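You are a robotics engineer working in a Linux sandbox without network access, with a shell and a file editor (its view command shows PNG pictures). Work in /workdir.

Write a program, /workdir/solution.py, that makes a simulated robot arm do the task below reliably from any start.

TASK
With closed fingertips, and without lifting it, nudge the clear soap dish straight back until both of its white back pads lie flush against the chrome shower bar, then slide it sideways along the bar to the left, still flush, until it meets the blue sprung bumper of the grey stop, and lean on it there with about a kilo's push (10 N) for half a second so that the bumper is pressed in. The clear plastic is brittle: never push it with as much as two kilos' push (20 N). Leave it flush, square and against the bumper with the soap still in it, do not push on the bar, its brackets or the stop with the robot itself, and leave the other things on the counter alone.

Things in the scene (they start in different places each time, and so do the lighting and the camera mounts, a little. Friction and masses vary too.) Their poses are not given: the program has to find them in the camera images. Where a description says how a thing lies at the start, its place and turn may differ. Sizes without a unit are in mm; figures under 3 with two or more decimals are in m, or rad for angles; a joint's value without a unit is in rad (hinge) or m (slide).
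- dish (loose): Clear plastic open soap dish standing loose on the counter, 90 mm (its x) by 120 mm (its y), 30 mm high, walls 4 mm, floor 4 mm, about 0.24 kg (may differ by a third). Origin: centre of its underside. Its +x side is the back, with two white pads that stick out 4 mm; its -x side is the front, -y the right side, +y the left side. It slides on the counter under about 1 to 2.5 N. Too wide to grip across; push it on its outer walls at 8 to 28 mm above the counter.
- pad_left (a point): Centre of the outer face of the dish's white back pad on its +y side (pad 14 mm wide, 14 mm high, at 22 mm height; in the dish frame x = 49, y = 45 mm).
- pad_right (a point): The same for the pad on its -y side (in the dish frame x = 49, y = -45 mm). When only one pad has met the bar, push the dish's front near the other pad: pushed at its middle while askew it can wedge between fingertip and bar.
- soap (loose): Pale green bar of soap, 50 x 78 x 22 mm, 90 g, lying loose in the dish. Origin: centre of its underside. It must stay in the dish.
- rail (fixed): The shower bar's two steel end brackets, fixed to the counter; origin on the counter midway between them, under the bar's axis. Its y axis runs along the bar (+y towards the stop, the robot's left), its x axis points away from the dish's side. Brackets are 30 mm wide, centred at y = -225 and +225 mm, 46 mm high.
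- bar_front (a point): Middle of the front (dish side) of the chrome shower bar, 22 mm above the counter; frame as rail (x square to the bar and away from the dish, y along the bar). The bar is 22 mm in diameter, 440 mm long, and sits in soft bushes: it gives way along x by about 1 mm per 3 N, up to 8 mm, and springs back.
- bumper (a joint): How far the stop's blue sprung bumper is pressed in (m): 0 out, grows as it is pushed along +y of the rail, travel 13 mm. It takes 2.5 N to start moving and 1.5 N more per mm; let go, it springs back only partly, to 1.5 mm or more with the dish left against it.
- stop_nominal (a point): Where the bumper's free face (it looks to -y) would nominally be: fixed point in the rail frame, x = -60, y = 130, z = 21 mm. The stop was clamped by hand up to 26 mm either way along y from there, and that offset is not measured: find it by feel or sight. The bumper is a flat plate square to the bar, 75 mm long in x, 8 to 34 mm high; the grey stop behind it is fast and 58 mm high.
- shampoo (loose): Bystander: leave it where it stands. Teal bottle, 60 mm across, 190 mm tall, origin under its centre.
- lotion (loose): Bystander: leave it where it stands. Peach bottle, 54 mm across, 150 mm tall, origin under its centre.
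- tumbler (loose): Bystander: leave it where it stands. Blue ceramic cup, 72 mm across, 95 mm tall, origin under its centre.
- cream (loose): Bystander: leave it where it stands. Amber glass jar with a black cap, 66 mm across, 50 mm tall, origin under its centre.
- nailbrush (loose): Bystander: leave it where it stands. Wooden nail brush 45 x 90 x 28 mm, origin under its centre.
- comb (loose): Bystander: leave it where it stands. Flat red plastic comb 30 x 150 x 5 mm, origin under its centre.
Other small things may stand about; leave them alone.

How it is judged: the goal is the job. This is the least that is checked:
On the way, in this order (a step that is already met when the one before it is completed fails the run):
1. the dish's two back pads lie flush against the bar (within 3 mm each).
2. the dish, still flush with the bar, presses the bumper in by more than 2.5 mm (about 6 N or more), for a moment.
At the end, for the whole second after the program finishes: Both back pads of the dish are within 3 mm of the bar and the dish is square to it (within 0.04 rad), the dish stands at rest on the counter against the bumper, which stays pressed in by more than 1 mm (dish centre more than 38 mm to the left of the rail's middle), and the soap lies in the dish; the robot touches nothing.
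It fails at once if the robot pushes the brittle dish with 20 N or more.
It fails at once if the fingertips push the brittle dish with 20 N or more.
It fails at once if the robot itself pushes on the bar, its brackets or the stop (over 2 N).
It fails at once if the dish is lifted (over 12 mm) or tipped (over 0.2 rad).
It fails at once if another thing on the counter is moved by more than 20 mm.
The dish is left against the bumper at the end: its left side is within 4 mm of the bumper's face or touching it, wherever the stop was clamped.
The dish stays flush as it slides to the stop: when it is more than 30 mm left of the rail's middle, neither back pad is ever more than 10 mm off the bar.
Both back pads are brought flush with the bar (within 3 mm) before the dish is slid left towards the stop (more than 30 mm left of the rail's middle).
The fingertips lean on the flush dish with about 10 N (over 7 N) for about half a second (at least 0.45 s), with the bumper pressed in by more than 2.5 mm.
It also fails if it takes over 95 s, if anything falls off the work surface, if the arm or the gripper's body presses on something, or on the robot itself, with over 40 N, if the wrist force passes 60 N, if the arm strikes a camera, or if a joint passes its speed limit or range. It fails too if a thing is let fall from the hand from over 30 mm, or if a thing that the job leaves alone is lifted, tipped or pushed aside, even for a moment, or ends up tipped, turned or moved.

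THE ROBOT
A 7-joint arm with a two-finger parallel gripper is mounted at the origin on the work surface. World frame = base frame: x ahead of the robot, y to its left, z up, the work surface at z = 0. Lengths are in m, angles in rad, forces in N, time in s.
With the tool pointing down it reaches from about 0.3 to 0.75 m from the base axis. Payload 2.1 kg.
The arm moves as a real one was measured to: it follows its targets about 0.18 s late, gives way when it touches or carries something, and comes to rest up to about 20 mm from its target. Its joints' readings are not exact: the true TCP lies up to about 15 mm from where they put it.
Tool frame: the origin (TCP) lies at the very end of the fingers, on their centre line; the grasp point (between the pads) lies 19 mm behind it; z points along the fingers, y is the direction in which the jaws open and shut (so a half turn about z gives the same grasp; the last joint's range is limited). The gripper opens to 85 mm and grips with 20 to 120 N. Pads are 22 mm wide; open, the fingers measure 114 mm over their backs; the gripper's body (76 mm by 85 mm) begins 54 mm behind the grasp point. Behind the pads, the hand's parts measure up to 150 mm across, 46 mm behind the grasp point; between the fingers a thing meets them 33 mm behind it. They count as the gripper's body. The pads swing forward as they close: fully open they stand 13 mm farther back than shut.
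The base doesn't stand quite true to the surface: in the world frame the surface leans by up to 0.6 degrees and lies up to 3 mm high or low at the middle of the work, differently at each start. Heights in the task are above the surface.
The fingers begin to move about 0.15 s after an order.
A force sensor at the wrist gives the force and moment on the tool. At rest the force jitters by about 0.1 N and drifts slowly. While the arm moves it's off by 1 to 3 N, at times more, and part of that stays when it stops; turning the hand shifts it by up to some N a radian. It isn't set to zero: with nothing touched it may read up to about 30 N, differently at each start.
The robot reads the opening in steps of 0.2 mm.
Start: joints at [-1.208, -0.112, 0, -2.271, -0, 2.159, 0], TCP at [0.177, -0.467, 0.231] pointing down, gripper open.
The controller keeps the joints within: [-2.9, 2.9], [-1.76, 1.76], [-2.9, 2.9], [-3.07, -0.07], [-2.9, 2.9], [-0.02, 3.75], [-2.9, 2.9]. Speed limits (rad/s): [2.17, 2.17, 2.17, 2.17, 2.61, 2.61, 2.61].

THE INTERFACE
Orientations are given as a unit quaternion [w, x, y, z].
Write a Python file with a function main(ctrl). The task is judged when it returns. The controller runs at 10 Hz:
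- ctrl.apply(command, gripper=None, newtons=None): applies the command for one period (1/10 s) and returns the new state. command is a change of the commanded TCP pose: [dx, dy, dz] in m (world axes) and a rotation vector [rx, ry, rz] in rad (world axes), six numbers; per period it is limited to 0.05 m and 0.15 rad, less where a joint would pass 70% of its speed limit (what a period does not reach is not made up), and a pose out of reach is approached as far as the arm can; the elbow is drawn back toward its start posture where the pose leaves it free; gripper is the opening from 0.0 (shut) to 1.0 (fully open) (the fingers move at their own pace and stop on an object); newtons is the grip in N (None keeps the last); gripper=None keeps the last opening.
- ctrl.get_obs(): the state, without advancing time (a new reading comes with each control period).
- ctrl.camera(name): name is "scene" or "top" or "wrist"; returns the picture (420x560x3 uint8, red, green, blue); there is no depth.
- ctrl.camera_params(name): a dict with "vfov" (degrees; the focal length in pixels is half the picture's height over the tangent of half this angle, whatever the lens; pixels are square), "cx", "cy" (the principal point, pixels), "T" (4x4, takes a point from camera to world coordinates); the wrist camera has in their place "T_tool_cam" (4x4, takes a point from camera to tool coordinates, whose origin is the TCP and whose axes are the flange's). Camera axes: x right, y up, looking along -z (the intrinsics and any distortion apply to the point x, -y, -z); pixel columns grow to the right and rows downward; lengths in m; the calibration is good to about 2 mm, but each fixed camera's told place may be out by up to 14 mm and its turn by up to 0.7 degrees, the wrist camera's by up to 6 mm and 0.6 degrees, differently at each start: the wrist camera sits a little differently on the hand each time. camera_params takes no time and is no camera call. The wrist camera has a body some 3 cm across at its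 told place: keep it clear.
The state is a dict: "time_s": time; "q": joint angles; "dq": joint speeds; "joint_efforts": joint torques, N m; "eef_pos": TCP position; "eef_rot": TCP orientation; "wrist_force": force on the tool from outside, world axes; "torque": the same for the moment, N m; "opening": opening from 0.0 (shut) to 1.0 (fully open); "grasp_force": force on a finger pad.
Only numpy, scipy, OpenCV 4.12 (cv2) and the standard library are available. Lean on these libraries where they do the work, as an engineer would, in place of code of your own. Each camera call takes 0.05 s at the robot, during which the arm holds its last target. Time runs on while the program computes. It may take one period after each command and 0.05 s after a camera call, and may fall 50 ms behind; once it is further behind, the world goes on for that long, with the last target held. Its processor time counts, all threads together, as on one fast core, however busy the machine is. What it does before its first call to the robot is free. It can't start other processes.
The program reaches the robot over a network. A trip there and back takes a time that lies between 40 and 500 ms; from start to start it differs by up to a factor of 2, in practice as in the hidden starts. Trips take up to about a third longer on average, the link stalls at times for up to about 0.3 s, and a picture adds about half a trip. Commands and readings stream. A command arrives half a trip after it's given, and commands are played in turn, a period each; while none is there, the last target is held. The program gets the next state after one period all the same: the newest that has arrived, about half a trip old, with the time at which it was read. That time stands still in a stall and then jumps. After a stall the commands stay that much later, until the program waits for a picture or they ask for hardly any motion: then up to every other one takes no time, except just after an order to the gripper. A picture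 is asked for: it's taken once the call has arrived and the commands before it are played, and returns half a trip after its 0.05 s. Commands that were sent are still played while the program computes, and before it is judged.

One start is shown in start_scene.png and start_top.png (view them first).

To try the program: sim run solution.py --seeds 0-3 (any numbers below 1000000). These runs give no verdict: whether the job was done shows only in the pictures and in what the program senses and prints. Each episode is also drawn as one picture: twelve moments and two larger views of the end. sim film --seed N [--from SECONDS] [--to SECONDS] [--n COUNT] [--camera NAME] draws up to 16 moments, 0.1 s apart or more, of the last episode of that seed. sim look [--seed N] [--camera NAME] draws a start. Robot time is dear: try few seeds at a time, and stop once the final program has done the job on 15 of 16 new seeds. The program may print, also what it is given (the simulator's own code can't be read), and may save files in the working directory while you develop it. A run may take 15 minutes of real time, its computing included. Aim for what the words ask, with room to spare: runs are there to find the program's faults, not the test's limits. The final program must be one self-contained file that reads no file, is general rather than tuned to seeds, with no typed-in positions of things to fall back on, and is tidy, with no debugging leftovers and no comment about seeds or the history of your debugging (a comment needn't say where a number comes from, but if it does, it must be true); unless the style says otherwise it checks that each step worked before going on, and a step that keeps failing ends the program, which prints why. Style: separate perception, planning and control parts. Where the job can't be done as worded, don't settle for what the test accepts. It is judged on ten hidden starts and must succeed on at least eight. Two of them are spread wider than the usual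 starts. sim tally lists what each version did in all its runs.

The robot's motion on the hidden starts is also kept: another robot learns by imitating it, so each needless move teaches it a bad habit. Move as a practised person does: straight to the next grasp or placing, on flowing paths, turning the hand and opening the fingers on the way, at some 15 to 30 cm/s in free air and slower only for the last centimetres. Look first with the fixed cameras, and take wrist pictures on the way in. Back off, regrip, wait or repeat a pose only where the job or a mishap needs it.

View /workdir/start_scene.png

View /workdir/start_top.png

```bash
cd /workdir; ls -la; sim --help; sim run --help; sim look --help; sim film --help; python3 -V; nproc
```

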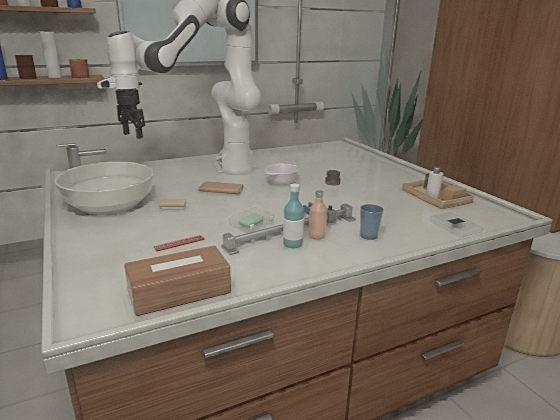

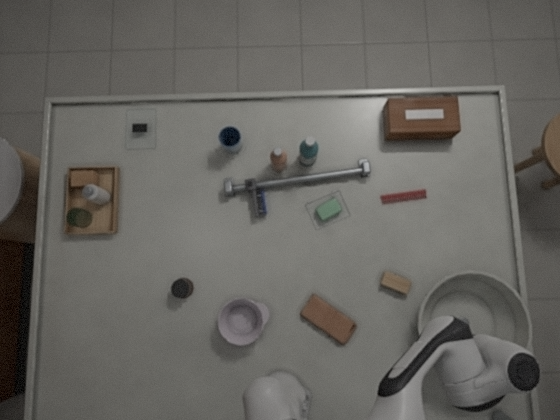

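```text
total 620
drwxr-xr-x  3 agent agent   4096 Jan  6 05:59 .
drwxr-xr-x 23 root  root    4096 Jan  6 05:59 ..
drwxr-xr-x  2 agent agent   4096 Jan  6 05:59 pics
-rw-r--r--  1 agent agent 321902 Jan  1  1970 start_scene.png
-rw-r--r--  1 agent agent 296652 Jan  1  1970 start_top.png
usage: sim [-h] {run,look,film,tally} ...

positional arguments:
  {run,look,film,tally}

options:
  -h, --help            show this help message and exit
usage: sim run [-h] [--seeds SEEDS] [--film] program

positional arguments:
  program

options:
  -h, --help     show this help message and exit
  --seeds SEEDS
  --film
usage: sim look [-h] [--seed SEED] [--camera CAMERA]

options:
  -h, --help       show this help message and exit
  --seed SEED
  --camera CAMERA
usage: sim film [-h] [--seed SEED] [--from START] [--to STOP] [--n N]
                [--camera CAMERA]

options:
  -h, --help       show this help message and exit
  --seed SEED
  --from START
  --to STOP
  --n N
  --camera CAMERA
Python 3.13.15
4
```

```bash
cd /workdir; for s in 0 1 2 3 4 5; do sim look --seed $s --camera top; done; sim look --seed 0 --camera wrist; sim look --seed 0 --camera scene; ls pics; sim tally; python3 -c "import cv2, scipy, numpy; print(cv2.__version__, scipy.__version__, numpy.__version__)"; python3 -c "import matplotlib"
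```

```text
picture: /workdir/pics/look_1.png
picture: /workdir/pics/look_2.png
picture: /workdir/pics/look_3.png
picture: /workdir/pics/look_4.png
picture: /workdir/pics/look_5.png
picture: /workdir/pics/look_6.png
picture: /workdir/pics/look_7.png
picture: /workdir/pics/look_8.png
look_1.png
look_2.png
look_3.png
look_4.png
look_5.png
look_6.png
look_7.png
look_8.png
no runs yet
4.12.0 1.16.1 2.3.5
Traceback (most recent call last):
  File "<string>", line 1, in <module>
    import matplotlib
ModuleNotFoundError: No module named 'matplotlib'
```

```bash
cd /workdir; python3 -c "
import cv2,numpy as np
im=[cv2.imread(f'pics/look_{i}.png') for i in range(1,9)]
print([i.shape for i in im])
cv2.imwrite('m.png',np.vstack([np.hstack(im[0:3]),np.hstack(im[3:6]),np.hstack(im[6:8]+[im[7]*0])]))"
```

View /workdir/m.png

```text
[(420, 560, 3), (420, 560, 3), (420, 560, 3), (420, 560, 3), (420, 560, 3), (420, 560, 3), (420, 560, 3), (420, 560, 3)]
```

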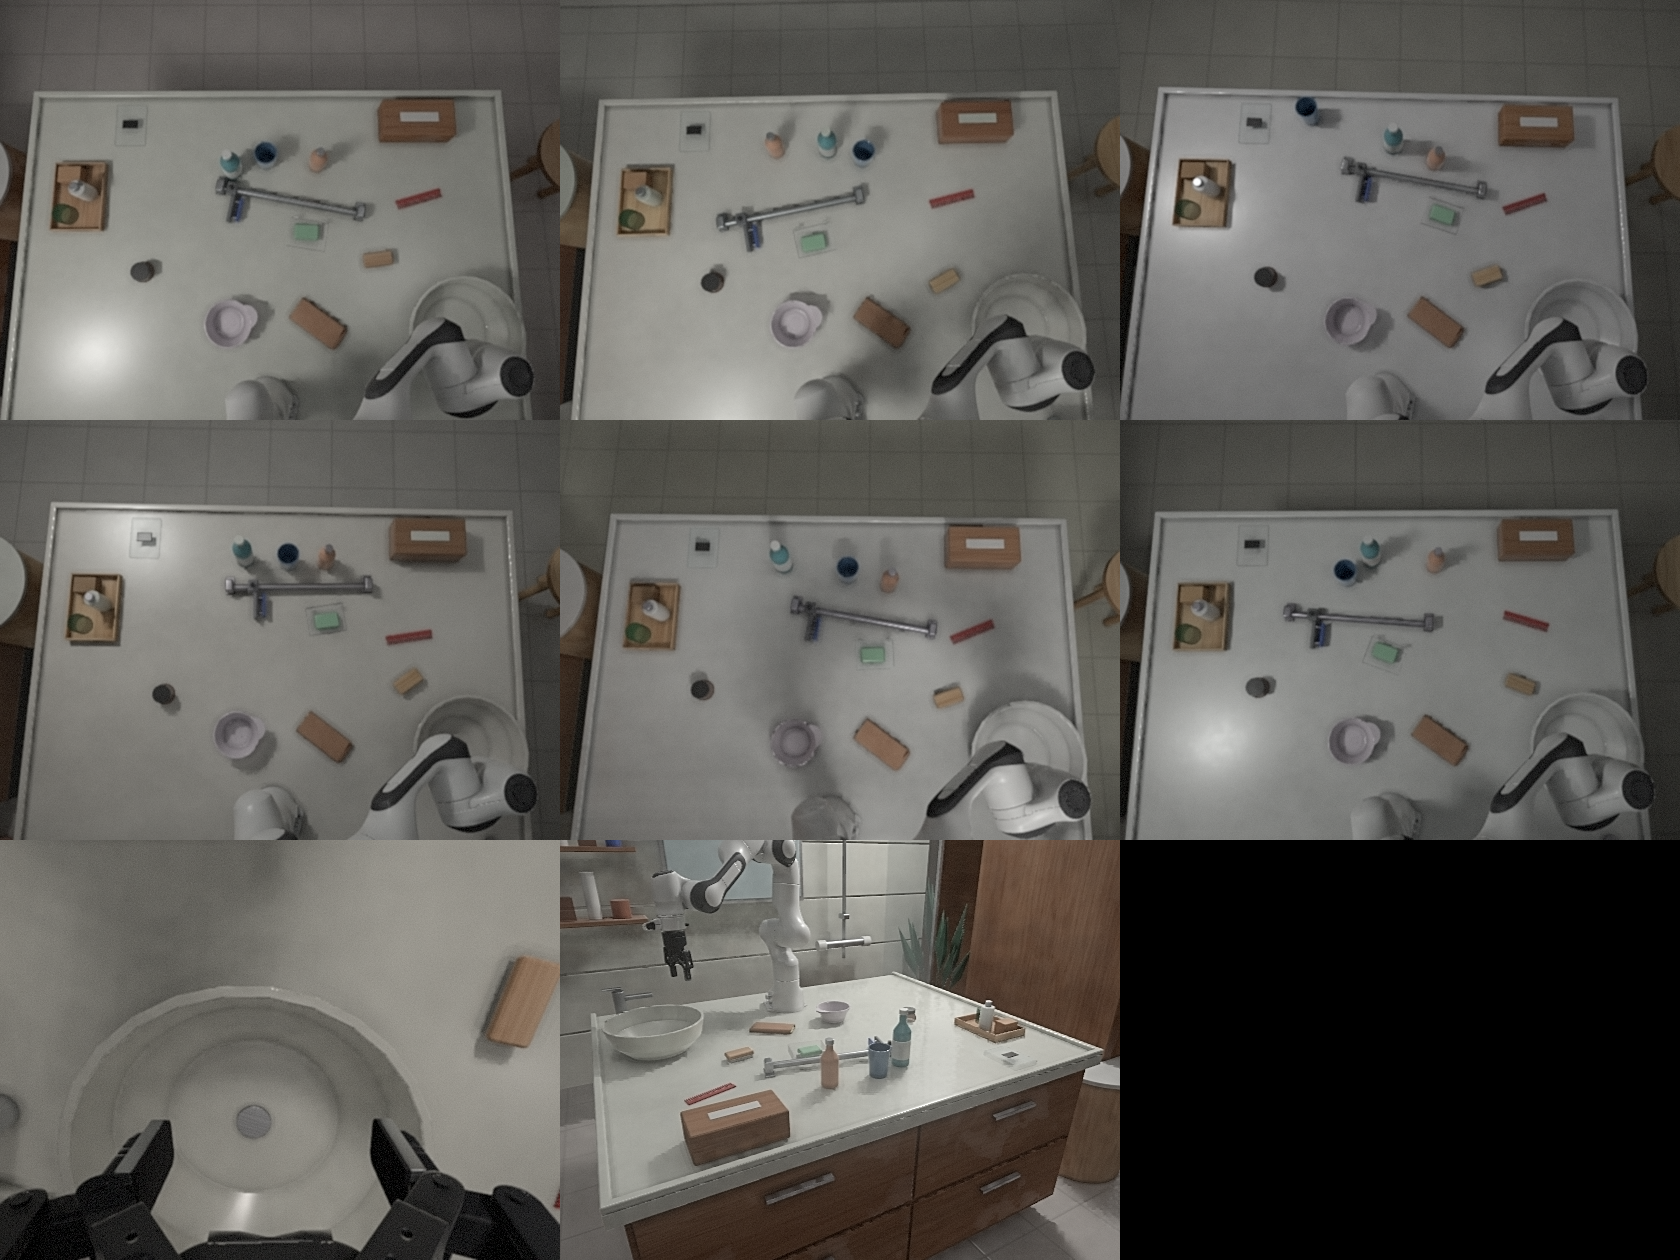

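```bash
cd /workdir; mkdir -p dev; cat > dev/p0.py <<'E'
import numpy as np, cv2, pickle, time
def main(ctrl):
    np.set_printoptions(precision=4, suppress=True)
    o=ctrl.get_obs(); print(o)
    d={}
    for n in ['top','scene','wrist']:
        p=ctrl.camera_params(n); print(n,p)
        d[n]=(ctrl.camera(n),p); print(ctrl.get_obs()['time_s'])
    import os
    k=len([f for f in os.listdir('/workdir/dev') if f.startswith('s0_')])
    pickle.dump(d,open(f'/workdir/dev/s0_{k}.pkl','wb'))
E
sim run dev/p0.py --seeds 0; ls dev . pics
```

```text
seed 0: ran (1.77 s)
  peaks (forces smoothed over 0.04 s; joint_speed as a share of its limit): {'wrist_N': 0.04, 'joint_speed': 0.0}
  printed:
    {'time_s': 0.0, 'q': array([-1.208 , -0.1118,  0.    , -2.2737, -0.    ,  2.1592,  0.    ]), 'dq': array([-0.0008,  0.0001, -0.0008, -0.0001,  0.0002,  0.0014, -0.    ]), 'joint_efforts': array([ -0.0683, -26.3907,  -0.1601,  22.7829,   0.5758,   2.5548,
            -0.0236]), 'eef_pos': array([ 0.177 , -0.4663,  0.2301]), 'eef_rot': array([-0.0008,  0.8231, -0.5679, -0.0011]), 'wrist_force': array([  4.0251,   7.7169, -12.9246]), 'torque': array([ 0.2384, -0.012 ,  0.064 ]), 'grasp_force': 0.0, 'opening': 0.9988992974238876}
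    top {'vfov': 50.719407526650755, 'cx': 284.7112719443256, 'cy': 205.85188886477835, 'T': array([[-0.013 ,  0.9849, -0.1727,  0.3509],
           [-0.9999, -0.0137, -0.0028, -0.0591],
           [-0.0051,  0.1726,  0.985 ,  1.41  ],
           [ 0.    ,  0.    ,  0.    ,  1.    ]])}
    0.1167
    scene {'vfov': 51.75742986415341, 'cx': 280.7887879107165, 'cy': 208.5960436964283, 'T': array([[ 0.4843, -0.3501,  0.8018,  1.7423],
           [ 0.8748,  0.1817, -0.449 , -0.6918],
           [ 0.0115,  0.9189,  0.3943,  0.6333],
           [ 0.    ,  0.    ,  0.    ,  1.    ]])}
    0.2667
    wrist {'vfov': 64.0093546595903, 'cx': 276.9135689327769, 'cy': 209.94538544821066, 'T_tool_cam': array([[ 0.0002, -0.955 , -0.2966, -0.0757],
           [-1.    , -0.    , -0.0006, -0.0045],
           [ 0.0006,  0.2966, -0.955 , -0.1415],
           [ 0.    ,  0.    ,  0.    ,  1.    ]])}
    0.4417
1 run
.:
dev
m.png
pics
start_scene.png
start_top.png

dev:
p0.py
s0_0.pkl

pics:
look_1.png
look_2.png
look_3.png
look_4.png
look_5.png
look_6.png
look_7.png
look_8.png
```

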